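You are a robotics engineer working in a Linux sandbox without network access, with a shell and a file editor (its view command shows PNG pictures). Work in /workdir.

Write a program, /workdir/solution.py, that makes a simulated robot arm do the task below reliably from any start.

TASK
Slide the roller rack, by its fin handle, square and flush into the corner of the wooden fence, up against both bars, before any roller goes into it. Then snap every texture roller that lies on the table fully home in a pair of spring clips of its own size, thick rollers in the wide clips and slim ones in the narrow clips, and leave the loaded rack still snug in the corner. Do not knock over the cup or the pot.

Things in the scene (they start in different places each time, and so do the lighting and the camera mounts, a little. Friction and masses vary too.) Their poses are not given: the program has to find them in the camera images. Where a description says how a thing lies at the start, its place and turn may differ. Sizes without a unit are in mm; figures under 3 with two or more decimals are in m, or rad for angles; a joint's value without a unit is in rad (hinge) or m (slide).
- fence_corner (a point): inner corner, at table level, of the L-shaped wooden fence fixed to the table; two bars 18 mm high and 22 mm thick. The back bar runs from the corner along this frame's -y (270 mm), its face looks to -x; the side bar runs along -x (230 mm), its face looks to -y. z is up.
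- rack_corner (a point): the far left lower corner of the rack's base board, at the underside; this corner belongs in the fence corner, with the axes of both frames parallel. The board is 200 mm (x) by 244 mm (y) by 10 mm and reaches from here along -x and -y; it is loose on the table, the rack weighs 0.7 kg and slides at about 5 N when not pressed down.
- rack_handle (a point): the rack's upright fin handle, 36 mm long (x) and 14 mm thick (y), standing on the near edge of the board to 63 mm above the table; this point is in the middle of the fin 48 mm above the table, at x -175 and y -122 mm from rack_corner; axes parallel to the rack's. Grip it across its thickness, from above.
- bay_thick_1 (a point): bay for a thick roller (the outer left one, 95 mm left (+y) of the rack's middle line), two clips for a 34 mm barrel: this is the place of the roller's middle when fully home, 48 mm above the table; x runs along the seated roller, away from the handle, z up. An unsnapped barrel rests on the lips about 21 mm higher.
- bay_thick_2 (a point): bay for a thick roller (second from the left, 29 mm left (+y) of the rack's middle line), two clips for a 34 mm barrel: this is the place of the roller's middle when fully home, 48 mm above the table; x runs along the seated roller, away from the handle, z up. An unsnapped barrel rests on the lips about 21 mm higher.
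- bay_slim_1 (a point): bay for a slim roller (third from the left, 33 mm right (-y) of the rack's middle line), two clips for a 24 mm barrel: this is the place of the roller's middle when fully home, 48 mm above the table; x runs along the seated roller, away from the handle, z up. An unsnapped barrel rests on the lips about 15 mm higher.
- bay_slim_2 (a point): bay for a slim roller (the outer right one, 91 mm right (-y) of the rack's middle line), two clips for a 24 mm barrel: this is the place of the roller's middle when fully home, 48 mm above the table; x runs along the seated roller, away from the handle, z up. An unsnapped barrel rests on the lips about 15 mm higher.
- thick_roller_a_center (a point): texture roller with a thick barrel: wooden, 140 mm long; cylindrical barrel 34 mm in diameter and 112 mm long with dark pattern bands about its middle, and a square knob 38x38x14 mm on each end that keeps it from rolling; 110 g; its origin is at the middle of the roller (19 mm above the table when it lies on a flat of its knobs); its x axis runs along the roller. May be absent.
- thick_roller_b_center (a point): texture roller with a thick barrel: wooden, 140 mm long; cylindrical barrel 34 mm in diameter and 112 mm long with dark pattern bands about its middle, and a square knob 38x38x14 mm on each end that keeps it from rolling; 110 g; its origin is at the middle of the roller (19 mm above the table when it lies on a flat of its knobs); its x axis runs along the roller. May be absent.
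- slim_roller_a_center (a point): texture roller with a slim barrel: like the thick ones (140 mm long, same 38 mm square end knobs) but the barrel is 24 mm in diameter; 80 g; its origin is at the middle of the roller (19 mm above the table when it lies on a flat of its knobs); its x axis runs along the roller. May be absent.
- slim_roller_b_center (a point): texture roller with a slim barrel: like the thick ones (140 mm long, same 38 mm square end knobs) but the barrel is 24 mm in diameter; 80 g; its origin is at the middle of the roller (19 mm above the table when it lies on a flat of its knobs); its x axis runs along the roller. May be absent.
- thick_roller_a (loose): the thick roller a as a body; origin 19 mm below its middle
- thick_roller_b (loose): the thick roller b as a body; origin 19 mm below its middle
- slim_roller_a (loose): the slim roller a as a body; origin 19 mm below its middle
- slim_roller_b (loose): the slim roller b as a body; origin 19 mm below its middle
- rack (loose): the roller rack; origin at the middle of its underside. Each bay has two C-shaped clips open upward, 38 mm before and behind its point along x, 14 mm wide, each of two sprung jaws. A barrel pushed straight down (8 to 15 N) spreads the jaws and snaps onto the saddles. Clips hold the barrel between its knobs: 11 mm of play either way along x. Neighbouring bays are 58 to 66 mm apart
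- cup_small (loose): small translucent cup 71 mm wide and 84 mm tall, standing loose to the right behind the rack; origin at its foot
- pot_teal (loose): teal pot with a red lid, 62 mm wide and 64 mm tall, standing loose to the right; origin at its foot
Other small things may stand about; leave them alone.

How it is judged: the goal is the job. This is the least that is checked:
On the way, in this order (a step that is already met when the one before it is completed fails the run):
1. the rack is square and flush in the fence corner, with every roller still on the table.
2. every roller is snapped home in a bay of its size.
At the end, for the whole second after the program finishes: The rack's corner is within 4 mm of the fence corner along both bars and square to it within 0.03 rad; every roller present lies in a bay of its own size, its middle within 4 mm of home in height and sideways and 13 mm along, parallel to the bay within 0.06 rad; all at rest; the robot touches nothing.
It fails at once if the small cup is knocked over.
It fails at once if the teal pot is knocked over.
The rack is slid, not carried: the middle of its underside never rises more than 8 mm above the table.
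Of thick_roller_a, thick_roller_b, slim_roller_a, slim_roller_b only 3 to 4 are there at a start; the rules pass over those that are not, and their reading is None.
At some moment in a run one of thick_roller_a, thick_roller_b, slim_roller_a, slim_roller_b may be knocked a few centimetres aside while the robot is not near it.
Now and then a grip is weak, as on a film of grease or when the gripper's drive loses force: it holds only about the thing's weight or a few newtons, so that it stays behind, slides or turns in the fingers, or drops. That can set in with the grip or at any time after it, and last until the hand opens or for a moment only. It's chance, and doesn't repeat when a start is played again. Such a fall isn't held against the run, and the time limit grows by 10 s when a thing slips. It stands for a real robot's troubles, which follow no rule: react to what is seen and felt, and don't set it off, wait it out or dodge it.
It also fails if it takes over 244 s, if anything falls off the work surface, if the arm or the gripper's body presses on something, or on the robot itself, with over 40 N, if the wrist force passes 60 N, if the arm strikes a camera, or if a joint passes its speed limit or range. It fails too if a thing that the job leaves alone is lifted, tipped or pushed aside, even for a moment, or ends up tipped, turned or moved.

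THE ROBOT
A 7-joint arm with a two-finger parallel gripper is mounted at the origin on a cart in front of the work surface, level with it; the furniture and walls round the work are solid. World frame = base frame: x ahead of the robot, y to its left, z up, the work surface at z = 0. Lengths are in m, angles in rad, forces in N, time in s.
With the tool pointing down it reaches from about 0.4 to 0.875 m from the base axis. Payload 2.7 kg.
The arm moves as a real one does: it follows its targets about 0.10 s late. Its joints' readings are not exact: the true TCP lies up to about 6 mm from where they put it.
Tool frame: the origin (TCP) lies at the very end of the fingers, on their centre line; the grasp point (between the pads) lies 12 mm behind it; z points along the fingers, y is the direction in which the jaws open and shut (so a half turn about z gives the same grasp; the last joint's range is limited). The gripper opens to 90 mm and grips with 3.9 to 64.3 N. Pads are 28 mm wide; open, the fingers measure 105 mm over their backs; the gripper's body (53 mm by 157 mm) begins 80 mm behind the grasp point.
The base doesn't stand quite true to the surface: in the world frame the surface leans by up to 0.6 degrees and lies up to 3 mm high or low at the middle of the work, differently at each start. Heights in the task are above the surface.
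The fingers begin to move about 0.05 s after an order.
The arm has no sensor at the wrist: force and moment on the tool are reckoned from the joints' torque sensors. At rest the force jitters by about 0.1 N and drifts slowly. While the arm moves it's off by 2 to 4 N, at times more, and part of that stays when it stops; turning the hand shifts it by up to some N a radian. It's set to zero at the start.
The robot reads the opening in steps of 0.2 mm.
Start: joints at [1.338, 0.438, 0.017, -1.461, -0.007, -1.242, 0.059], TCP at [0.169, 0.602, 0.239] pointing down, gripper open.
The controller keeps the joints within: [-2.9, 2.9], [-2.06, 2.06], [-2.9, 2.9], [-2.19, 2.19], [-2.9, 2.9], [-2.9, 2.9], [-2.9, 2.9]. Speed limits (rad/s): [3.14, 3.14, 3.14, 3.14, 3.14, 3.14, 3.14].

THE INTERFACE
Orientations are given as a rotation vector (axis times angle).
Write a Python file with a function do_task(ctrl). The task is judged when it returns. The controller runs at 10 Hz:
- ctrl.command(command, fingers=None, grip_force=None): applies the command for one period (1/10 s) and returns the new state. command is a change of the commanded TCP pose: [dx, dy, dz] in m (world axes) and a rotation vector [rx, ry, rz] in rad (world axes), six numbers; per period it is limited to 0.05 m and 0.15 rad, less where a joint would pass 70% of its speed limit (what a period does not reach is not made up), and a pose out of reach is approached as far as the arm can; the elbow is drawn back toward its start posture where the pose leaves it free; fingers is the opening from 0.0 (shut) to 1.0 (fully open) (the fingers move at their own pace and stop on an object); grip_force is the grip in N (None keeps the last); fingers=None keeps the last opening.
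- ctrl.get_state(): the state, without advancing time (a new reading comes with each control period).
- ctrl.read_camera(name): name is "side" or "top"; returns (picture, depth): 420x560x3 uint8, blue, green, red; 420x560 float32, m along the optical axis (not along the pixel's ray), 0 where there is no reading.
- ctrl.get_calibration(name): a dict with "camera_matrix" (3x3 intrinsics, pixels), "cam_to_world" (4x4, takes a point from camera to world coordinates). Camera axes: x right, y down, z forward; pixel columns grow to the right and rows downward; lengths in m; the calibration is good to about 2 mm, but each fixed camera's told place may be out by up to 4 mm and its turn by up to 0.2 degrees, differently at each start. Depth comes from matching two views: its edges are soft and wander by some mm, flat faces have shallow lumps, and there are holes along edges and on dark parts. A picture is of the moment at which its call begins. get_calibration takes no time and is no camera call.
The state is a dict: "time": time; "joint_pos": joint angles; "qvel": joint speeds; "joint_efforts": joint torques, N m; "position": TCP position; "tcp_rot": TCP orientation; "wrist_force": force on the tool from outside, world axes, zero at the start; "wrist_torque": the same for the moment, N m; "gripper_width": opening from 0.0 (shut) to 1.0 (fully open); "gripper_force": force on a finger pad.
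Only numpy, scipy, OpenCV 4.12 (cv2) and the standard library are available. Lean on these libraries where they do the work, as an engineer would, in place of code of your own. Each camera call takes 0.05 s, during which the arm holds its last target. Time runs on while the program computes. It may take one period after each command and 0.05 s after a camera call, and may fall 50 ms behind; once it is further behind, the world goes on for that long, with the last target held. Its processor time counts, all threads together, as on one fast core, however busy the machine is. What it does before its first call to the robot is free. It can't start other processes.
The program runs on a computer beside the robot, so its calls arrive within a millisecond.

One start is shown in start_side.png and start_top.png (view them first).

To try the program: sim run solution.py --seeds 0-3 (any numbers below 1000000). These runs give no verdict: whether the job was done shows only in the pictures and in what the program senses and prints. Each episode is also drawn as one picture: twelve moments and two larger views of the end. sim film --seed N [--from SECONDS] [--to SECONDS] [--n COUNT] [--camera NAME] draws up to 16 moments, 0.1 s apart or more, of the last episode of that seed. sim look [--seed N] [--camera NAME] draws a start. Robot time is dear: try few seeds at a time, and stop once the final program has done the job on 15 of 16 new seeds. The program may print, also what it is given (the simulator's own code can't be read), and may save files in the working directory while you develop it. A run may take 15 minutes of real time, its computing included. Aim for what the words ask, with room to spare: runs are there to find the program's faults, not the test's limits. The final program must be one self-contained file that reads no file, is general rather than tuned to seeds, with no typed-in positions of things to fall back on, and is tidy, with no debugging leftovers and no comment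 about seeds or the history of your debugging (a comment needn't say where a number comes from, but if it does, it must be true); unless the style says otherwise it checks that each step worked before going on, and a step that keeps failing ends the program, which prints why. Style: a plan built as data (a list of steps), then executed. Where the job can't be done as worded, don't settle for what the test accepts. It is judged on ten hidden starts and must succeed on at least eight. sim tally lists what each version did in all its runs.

View /workdir/start_side.png

View /workdir/start_top.png

```bash
cd /workdir; ls -la; sim --help; sim run --help; sim film --help; sim look --help; nproc; python3 -c "import numpy, scipy, cv2; print(numpy.__version__, scipy.__version__, cv2.__version__)"
```

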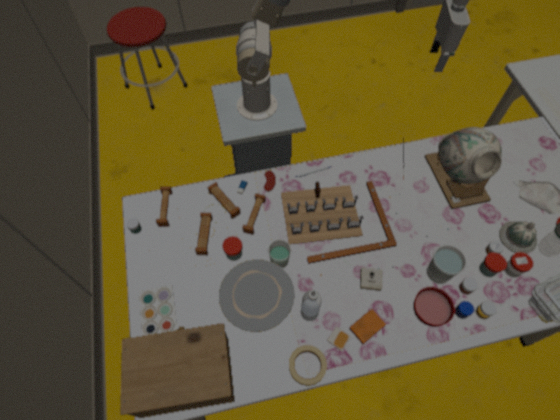

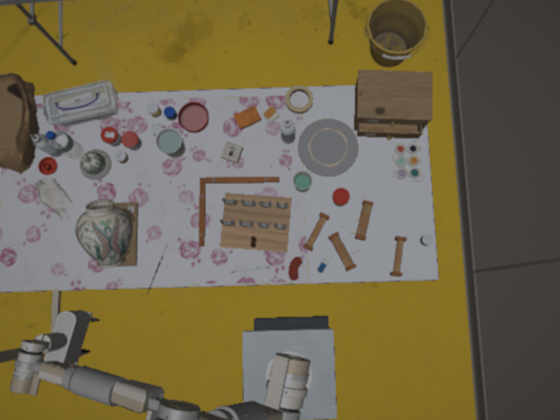

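```text
total 648
drwxr-xr-x  3 agent agent   4096 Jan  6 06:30 .
drwxr-xr-x 23 root  root    4096 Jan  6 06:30 ..
drwxr-xr-x  2 agent agent   4096 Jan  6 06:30 pics
-rw-r--r--  1 agent agent 375086 Jan  1  1970 start_side.png
-rw-r--r--  1 agent agent 273833 Jan  1  1970 start_top.png
usage: sim [-h] {run,look,film,tally} ...

positional arguments:
  {run,look,film,tally}

options:
  -h, --help            show this help message and exit
usage: sim run [-h] [--seeds SEEDS] [--film] program

positional arguments:
  program

options:
  -h, --help     show this help message and exit
  --seeds SEEDS
  --film
usage: sim film [-h] [--seed SEED] [--from START] [--to STOP] [--n N]
                [--camera CAMERA]

options:
  -h, --help       show this help message and exit
  --seed SEED
  --from START
  --to STOP
  --n N
  --camera CAMERA
usage: sim look [-h] [--seed SEED] [--camera CAMERA]

options:
  -h, --help       show this help message and exit
  --seed SEED
  --camera CAMERA
4
2.3.5 1.16.1 4.12.0
```

```bash
cd /workdir; mkdir -p dev data; cat > dev/cap.py <<'E'
import numpy as np, time, pickle, os
def do_task(ctrl):
    out={}
    s=ctrl.get_state(); print(s)
    for n in ("top","side"):
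        out[n]=[ctrl.read_camera(n) for _ in range(8)]
        out[n+"_cal"]=ctrl.get_calibration(n)
        print(out[n+"_cal"])
    out['state']=s
    k=len([f for f in os.listdir('/workdir/data') if f.startswith('cap')])
    pickle.dump(out,open(f'/workdir/data/cap{k}.pkl','wb'))
    print(k, ctrl.get_state()['time'])
E
sim run dev/cap.py --seeds 0-0; ls data pics; sim tally
```

```text
seed 0: ran (2.16 s, 0.06 s of it while the program computed)
  peaks (forces smoothed over 0.04 s; joint_speed as a share of its limit): {'wrist_N': 0.02, 'joint_speed': 0.0}
  printed:
    {'time': 0.0, 'joint_pos': array([ 1.33809956,  0.439302  ,  0.01656555, -1.46225341, -0.00727349,
           -1.24179122,  0.05850229]), 'qvel': array([-2.90886209e-03, -1.08256757e-03, -2.40152074e-03, -1.76604632e-05,
            1.15481950e-03,  3.39604877e-03,  7.63625466e-04]), 'joint_efforts': array([ -0.08582202, -28.95194868,  -1.083837  ,  11.32217829,
            -0.54804856,  -0.03827736,   0.06141516]), 'position': array([0.16884987, 0.60133367, 0.23759683]), 'tcp_rot': array([ 2.50308917e+00,  1.89684721e+00, -2.19005362e-03]), 'wrist_force': array([0., 0., 0.]), 'wrist_torque': array([-0.00155031, -0.0010028 , -0.00233191]), 'gripper_force': 0.0, 'gripper_width': 1.0004464285714287}
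    {'camera_matrix': array([[510.63011114,   0.        , 292.17751999],
           [  0.        , 510.63011114, 212.12162034],
           [  0.        ,   0.        ,   1.        ]]), 'cam_to_world': array([[ 0.00405497, -0.99004643,  0.14068272,  0.29693575],
           [-0.99998486, -0.00349129,  0.00425338, -0.02573739],
           [-0.00371988, -0.14069784, -0.9900456 ,  1.8407737 ],
           [ 0.        ,  0.        ,  0.        ,  1.        ]])}
    {'camera_matrix': array([[422.37530762,   0.        , 275.44845133],
           [  0.        , 422.37530762, 213.80595369],
           [  0.        ,   0.        ,   1.        ]]), 'cam_to_world': array([[ 0.20535099,  0.85344412, -0.47902411,  1.15583377],
           [ 0.97868595, -0.18016528,  0.09856108, -0.17603601],
           [-0.00218714, -0.48905378, -0.87225089,  1.2072237 ],
           [ 0.        ,  0.        ,  0.        ,  1.        ]])}
    0 0.8583
1 run
data:
cap0.pkl

pics:
version 1, dev/cap.py: 1 runs, on seeds 0; peak wrist force 0 N, highest fall 0 mm, largest shift of a thing to be left alone 0 mm
The program as it stands hasn't run.
```

```bash
cd /workdir; sim run dev/cap.py --seeds 1-7 | grep -v -e '^    ' ; ls pics; cat > dev/v.py <<'E'
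import pickle,numpy as np,cv2,sys
def ortho(img,dep,cal,x0=0.25,x1=1.0,y0=-0.65,y1=0.45,res=0.001,z=0.0):
    K=cal['camera_matrix'];T=np.linalg.inv(cal['cam_to_world'])
    xs=np.arange(x1,x0,-res);ys=np.arange(y1,y0,-res)
    X,Y=np.meshgrid(xs,ys,indexing='ij')
    P=np.stack([X,Y,np.full_like(X,z)],-1)@T[:3,:3].T+T[:3,3]
    u=(K[0,0]*P[...,0]/P[...,2]+K[0,2]).astype('f4');v=(K[1,1]*P[...,1]/P[...,2]+K[1,2]).astype('f4')
    H,W=dep.shape;uu,vv=np.meshgrid(np.arange(W),np.arange(H))
    Pc=np.stack([(uu-K[0,2])/K[0,0]*dep,(vv-K[1,2])/K[1,1]*dep,dep],-1)
    Pw=Pc@cal['cam_to_world'][:3,:3].T+cal['cam_to_world'][:3,3]
    h=np.where(dep>0,Pw[...,2],-1).astype('f4')
    hm=cv2.remap(h,u,v,cv2.INTER_NEAREST)
    c=cv2.applyColorMap(np.clip((hm+0.01)/0.08*255,0,255).astype('u1'),cv2.COLORMAP_TURBO);c[hm<-.5]=0
    return cv2.remap(img,u,v,cv2.INTER_CUBIC),c
def avg(fr):
    img=np.mean([f[0] for f in fr],0); D=np.array([f[1] for f in fr]); n=(D>0).sum(0)
    return img.astype('u1'),np.where(n>0,D.sum(0)/np.maximum(n,1),0)
if __name__=='__main__':
    d=pickle.load(open(f'data/cap{sys.argv[1]}.pkl','rb'))
    rows=[]
    for n in('top','side'):
        a,b=ortho(*avg(d[n]),d[n+'_cal'],x0=.3,x1=.9,y0=-.6,y1=.35)
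        rows.append(np.hstack([cv2.convertScaleAbs(a,alpha=1.5),b]))
        D=np.array([f[1] for f in d[n]]);ok=(D>0).all(0);print(n,np.median(D.std(0)[ok]),np.median(np.array([f[0] for f in d[n]]).std(0)))
    cv2.imwrite('v.png',np.vstack(rows))
E
python3 dev/v.py 0
```

View /workdir/v.png

```text
seed 1: ran (2.17 s, 0.07 s of it while the program computed)
  peaks (forces smoothed over 0.04 s; joint_speed as a share of its limit): {'wrist_N': 0.02, 'joint_speed': 0.0}
  printed:
seed 2: ran (2.1 s)
  peaks (forces smoothed over 0.04 s; joint_speed as a share of its limit): {'wrist_N': 0.02, 'joint_speed': 0.0}
  printed:
seed 3: ran (2.16 s, 0.06 s of it while the program computed)
  peaks (forces smoothed over 0.04 s; joint_speed as a share of its limit): {'wrist_N': 0.02, 'joint_speed': 0.0}
  printed:
seed 4: ran (2.1 s)
  peaks (forces smoothed over 0.04 s; joint_speed as a share of its limit): {'wrist_N': 0.02, 'joint_speed': 0.0}
  printed:
seed 5: ran (2.1 s)
  peaks (forces smoothed over 0.04 s; joint_speed as a share of its limit): {'wrist_N': 0.03, 'joint_speed': 0.0}
  printed:
seed 6: ran (2.15 s, 0.05 s of it while the program computed)
  peaks (forces smoothed over 0.04 s; joint_speed as a share of its limit): {'wrist_N': 0.02, 'joint_speed': 0.0}
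  printed:
seed 7: ran (2.1 s)
  peaks (forces smoothed over 0.04 s; joint_speed as a share of its limit): {'wrist_N': 0.02, 'joint_speed': 0.0}
  printed:
7 run
top 0.0067937244 0.5
side 0.004529876 1.7853571071357126
```

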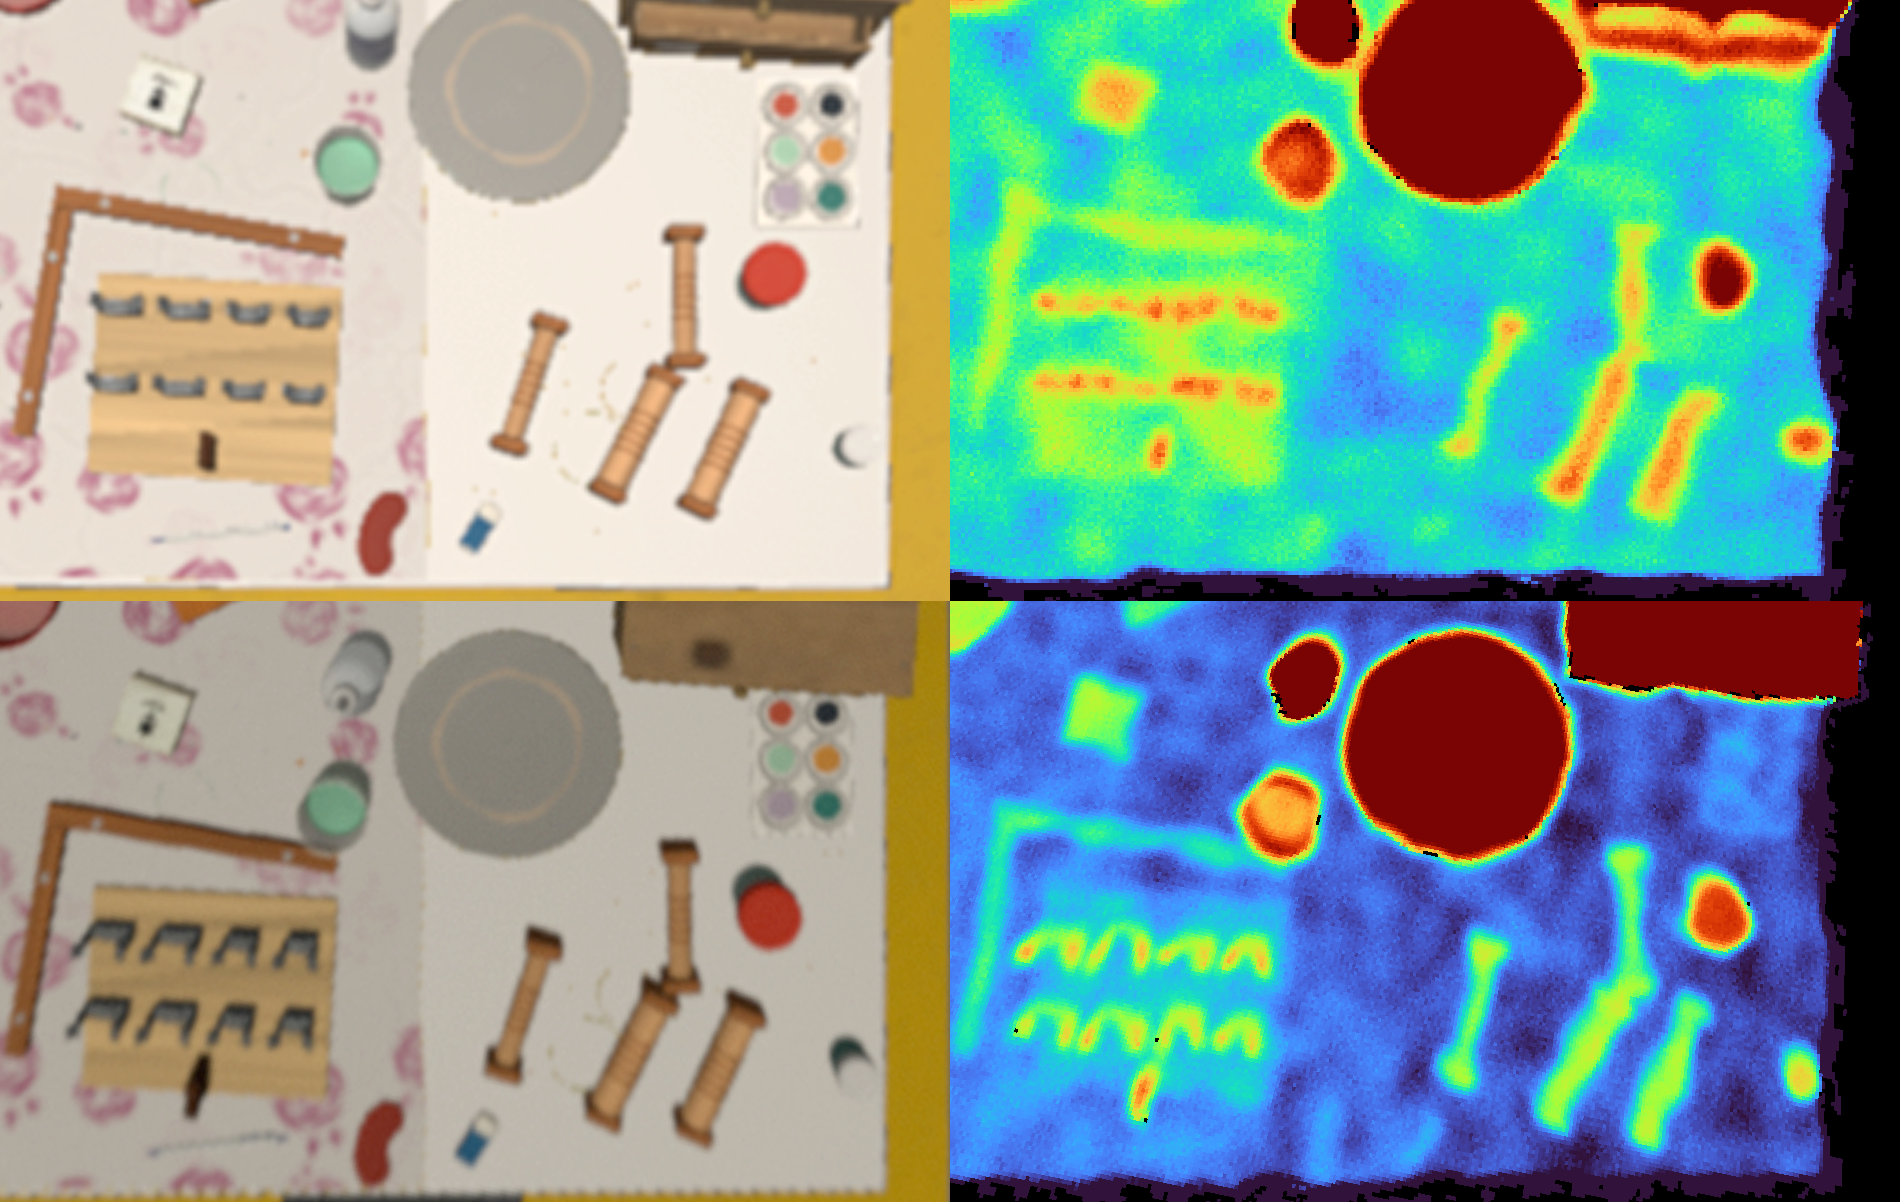

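```bash
cd /workdir; cat > dev/v2.py <<'E'
import sys;sys.path.insert(0,'dev')
from v import *
for n in ('top','side'):
    t=[]
    for k in range(8):
        d=pickle.load(open(f'data/cap{k}.pkl','rb'))
        a,b=ortho(*avg(d[n]),d[n+'_cal'],x0=.28,x1=.88,y0=-.65,y1=.40,res=.0013)
        t.append(cv2.convertScaleAbs(a,alpha=1.3))
        print(n,k,d[n+'_cal']['cam_to_world'][:3,3].round(3),d[n+'_cal']['camera_matrix'][0,0])
    cv2.imwrite(f'v_{n}.png',np.vstack([np.hstack(t[i:i+2]) for i in range(0,8,2)]))
E
python3 dev/v2.py
```

View /workdir/v_top.png

View /workdir/v_side.png

```text
top 0 [ 0.297 -0.026  1.841] 510.6301111410028
top 1 [ 0.314 -0.026  1.837] 510.6301111410028
top 2 [ 0.28  -0.039  1.852] 510.6301111410028
top 3 [ 0.311 -0.024  1.837] 510.6301111410028
top 4 [ 0.28  -0.046  1.861] 510.6301111410028
top 5 [ 0.295 -0.049  1.863] 510.6301111410028
top 6 [ 0.273 -0.044  1.862] 510.6301111410028
top 7 [ 0.292 -0.031  1.831] 510.6301111410028
side 0 [ 1.156 -0.176  1.207] 422.3753076190118
side 1 [ 1.183 -0.163  1.223] 422.3753076190118
side 2 [ 1.143 -0.177  1.223] 422.3753076190118
side 3 [ 1.17  -0.16   1.229] 422.3753076190118
side 4 [ 1.176 -0.179  1.223] 422.3753076190118
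side 5 [ 1.168 -0.179  1.227] 422.3753076190118
side 6 [ 1.186 -0.184  1.21 ] 422.3753076190118
side 7 [ 1.152 -0.199  1.201] 422.3753076190118
```

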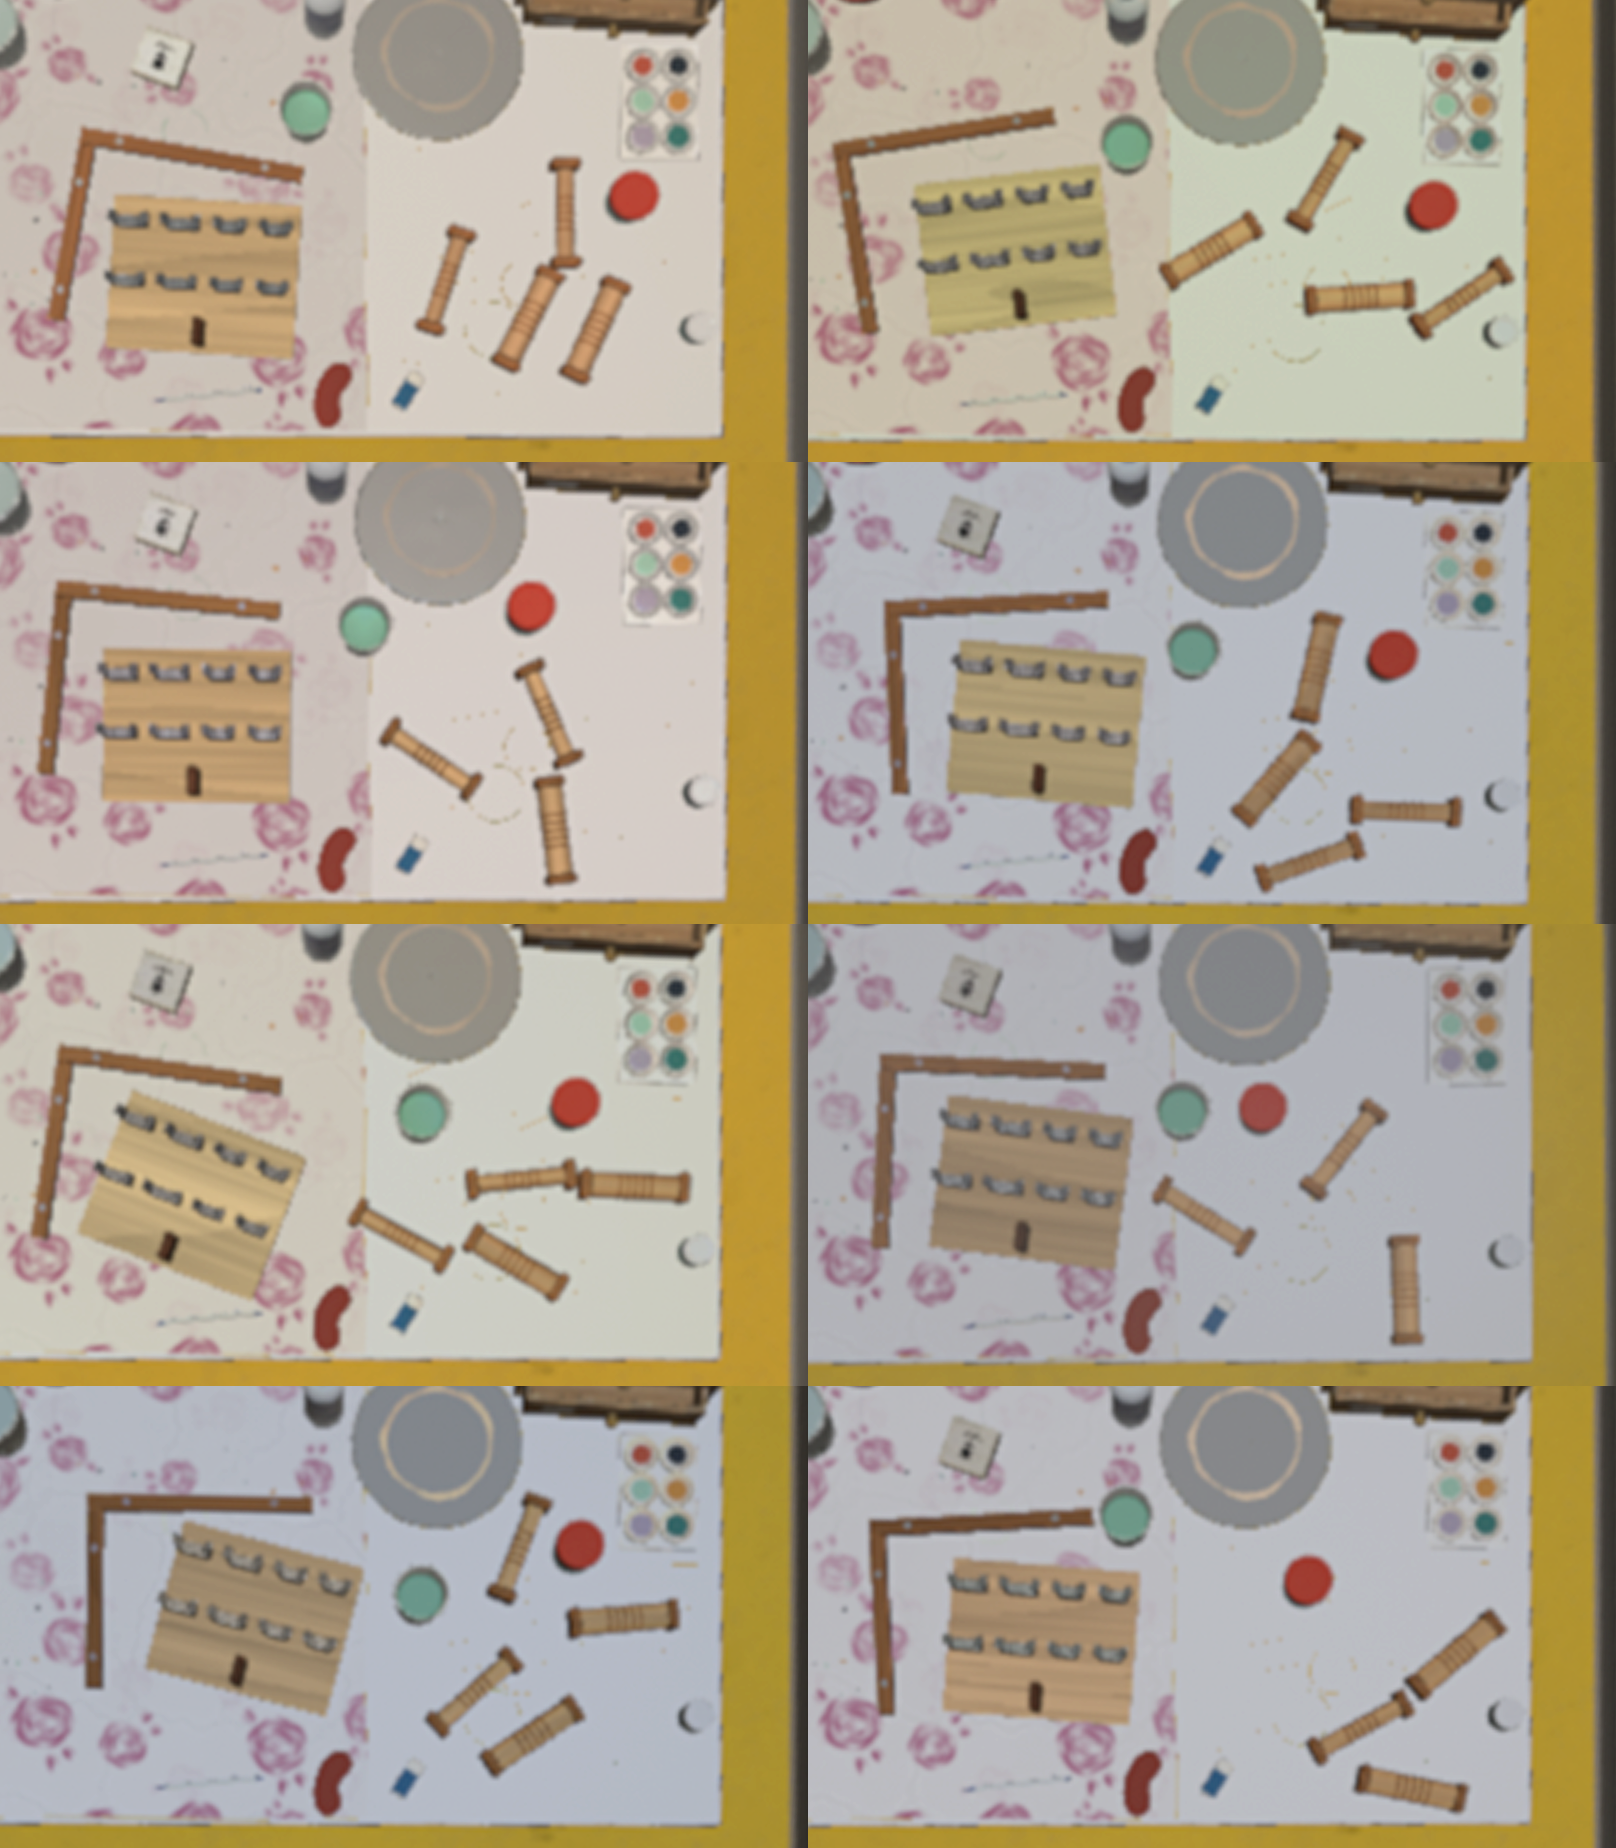

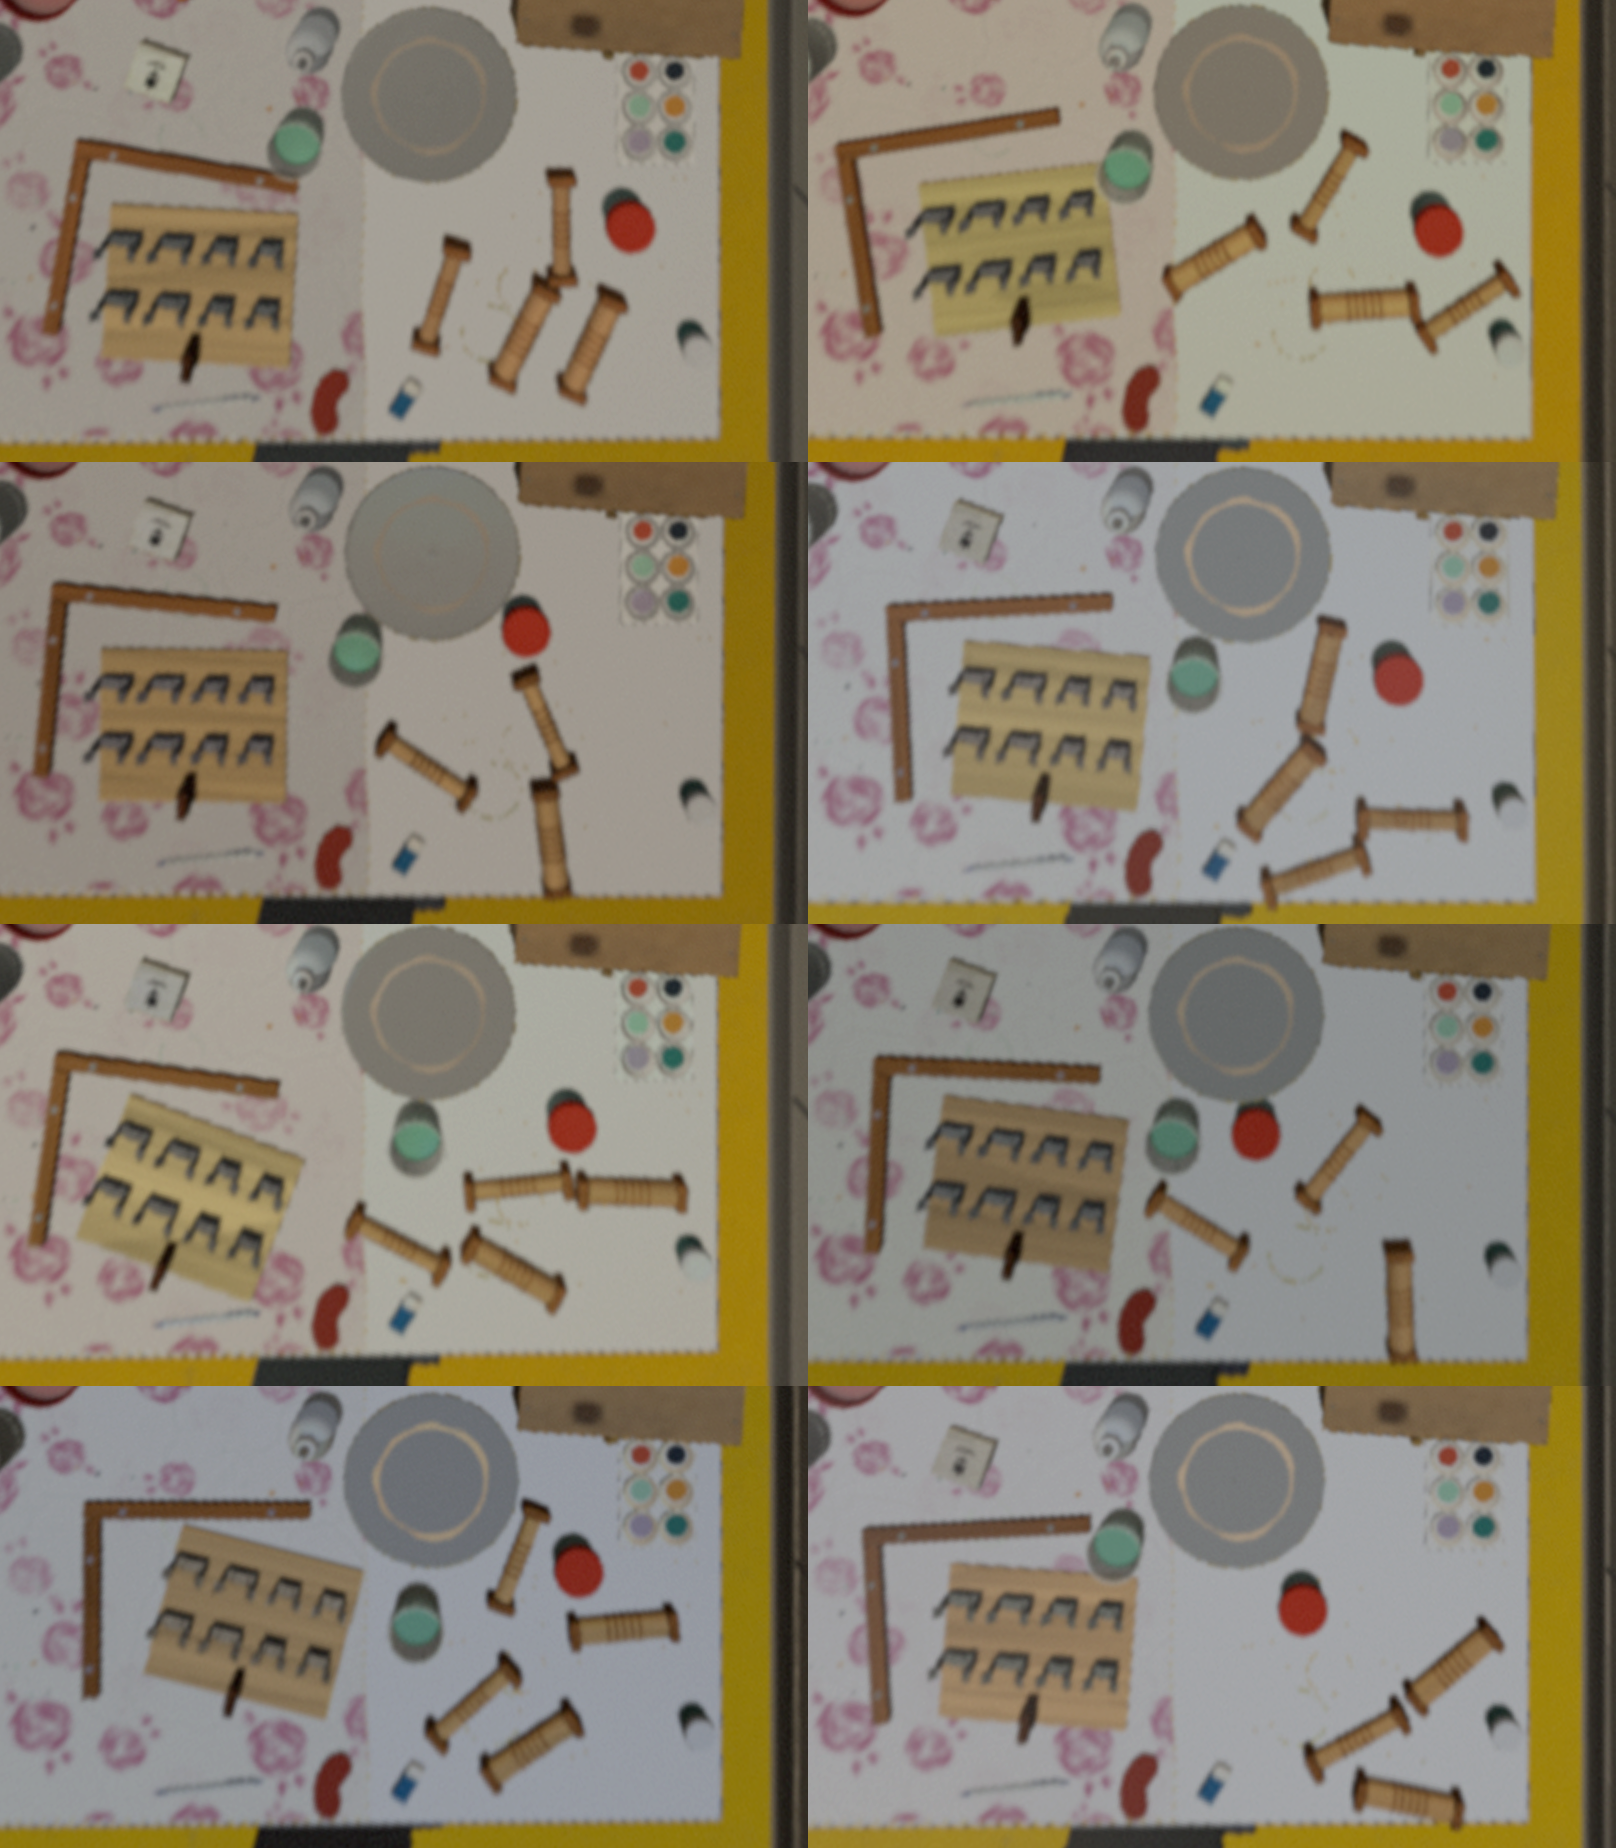

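```bash
cd /workdir; sim look --seed 0; sim look --seed 0 --camera xx; ls pics; cat > dev/v3.py <<'E'
import sys;sys.path.insert(0,'dev')
from v import *
d=pickle.load(open(f'data/cap3.pkl','rb'))
out=[]
for n in ('top','side'):
    img,dep=avg(d[n]);cal=d[n+'_cal'];K=cal['camera_matrix']
    H,W=dep.shape;uu,vv=np.meshgrid(np.arange(W),np.arange(H))
    Pc=np.stack([(uu-K[0,2])/K[0,0]*dep,(vv-K[1,2])/K[1,1]*dep,dep],-1)
    P=(Pc@cal['cam_to_world'][:3,:3].T+cal['cam_to_world'][:3,3])[dep>0]
    res=.006;G=np.full((240,300),-1.)
    i=((1.2-P[:,0])/res).astype(int);j=((1.0-P[:,1])/res).astype(int);ok=(i>=0)&(i<240)&(j>=0)&(j<300)
    np.maximum.at(G,(i[ok],j[ok]),P[ok,2])
    c=cv2.applyColorMap(np.clip(G/0.4*255,0,255).astype('u1'),cv2.COLORMAP_TURBO);c[G<-.1]=0
    c=cv2.resize(c,None,fx=3,fy=3,interpolation=cv2.INTER_NEAREST)
    for x in np.arange(0,1.2,.2):
        for y in np.arange(-.6,1,.2): cv2.drawMarker(c,(int((1-y)/res*3),int((1.2-x)/res*3)),(255,255,255),markerSize=12 if abs(x)+abs(y)<.01 else 4)
    out.append(c)
    for nm,(x,y) in dict(vase=(.47,.58),turn=(.8,-.17),bottle=(.86,-.02),jar=(.44,-.5),chest=(.92,-.42)).items():
        m=np.hypot(P[:,0]-x,P[:,1]-y)<.04;print(n,nm,np.percentile(P[m,2],90).round(3))
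cv2.imwrite('v.png',np.hstack(out))
a=avg(d['side'])[0][170:270,265:405];b=avg(d['top'])[0][165:265,175:315]
cv2.imwrite('v1.png',cv2.resize(np.hstack([a,b]),None,fx=7,fy=7,interpolation=cv2.INTER_CUBIC))
E
python3 dev/v3.py
```

View /workdir/v.png

View /workdir/v1.png

```text
picture: /workdir/pics/look_1.png
look_1.png
top vase 0.214
top turn 0.075
top bottle 0.135
top jar 0.028
top chest 0.146
side vase 0.231
side turn 0.092
side bottle 0.156
side jar 0.046
side chest 0.16
refused: cameras: side, top
```

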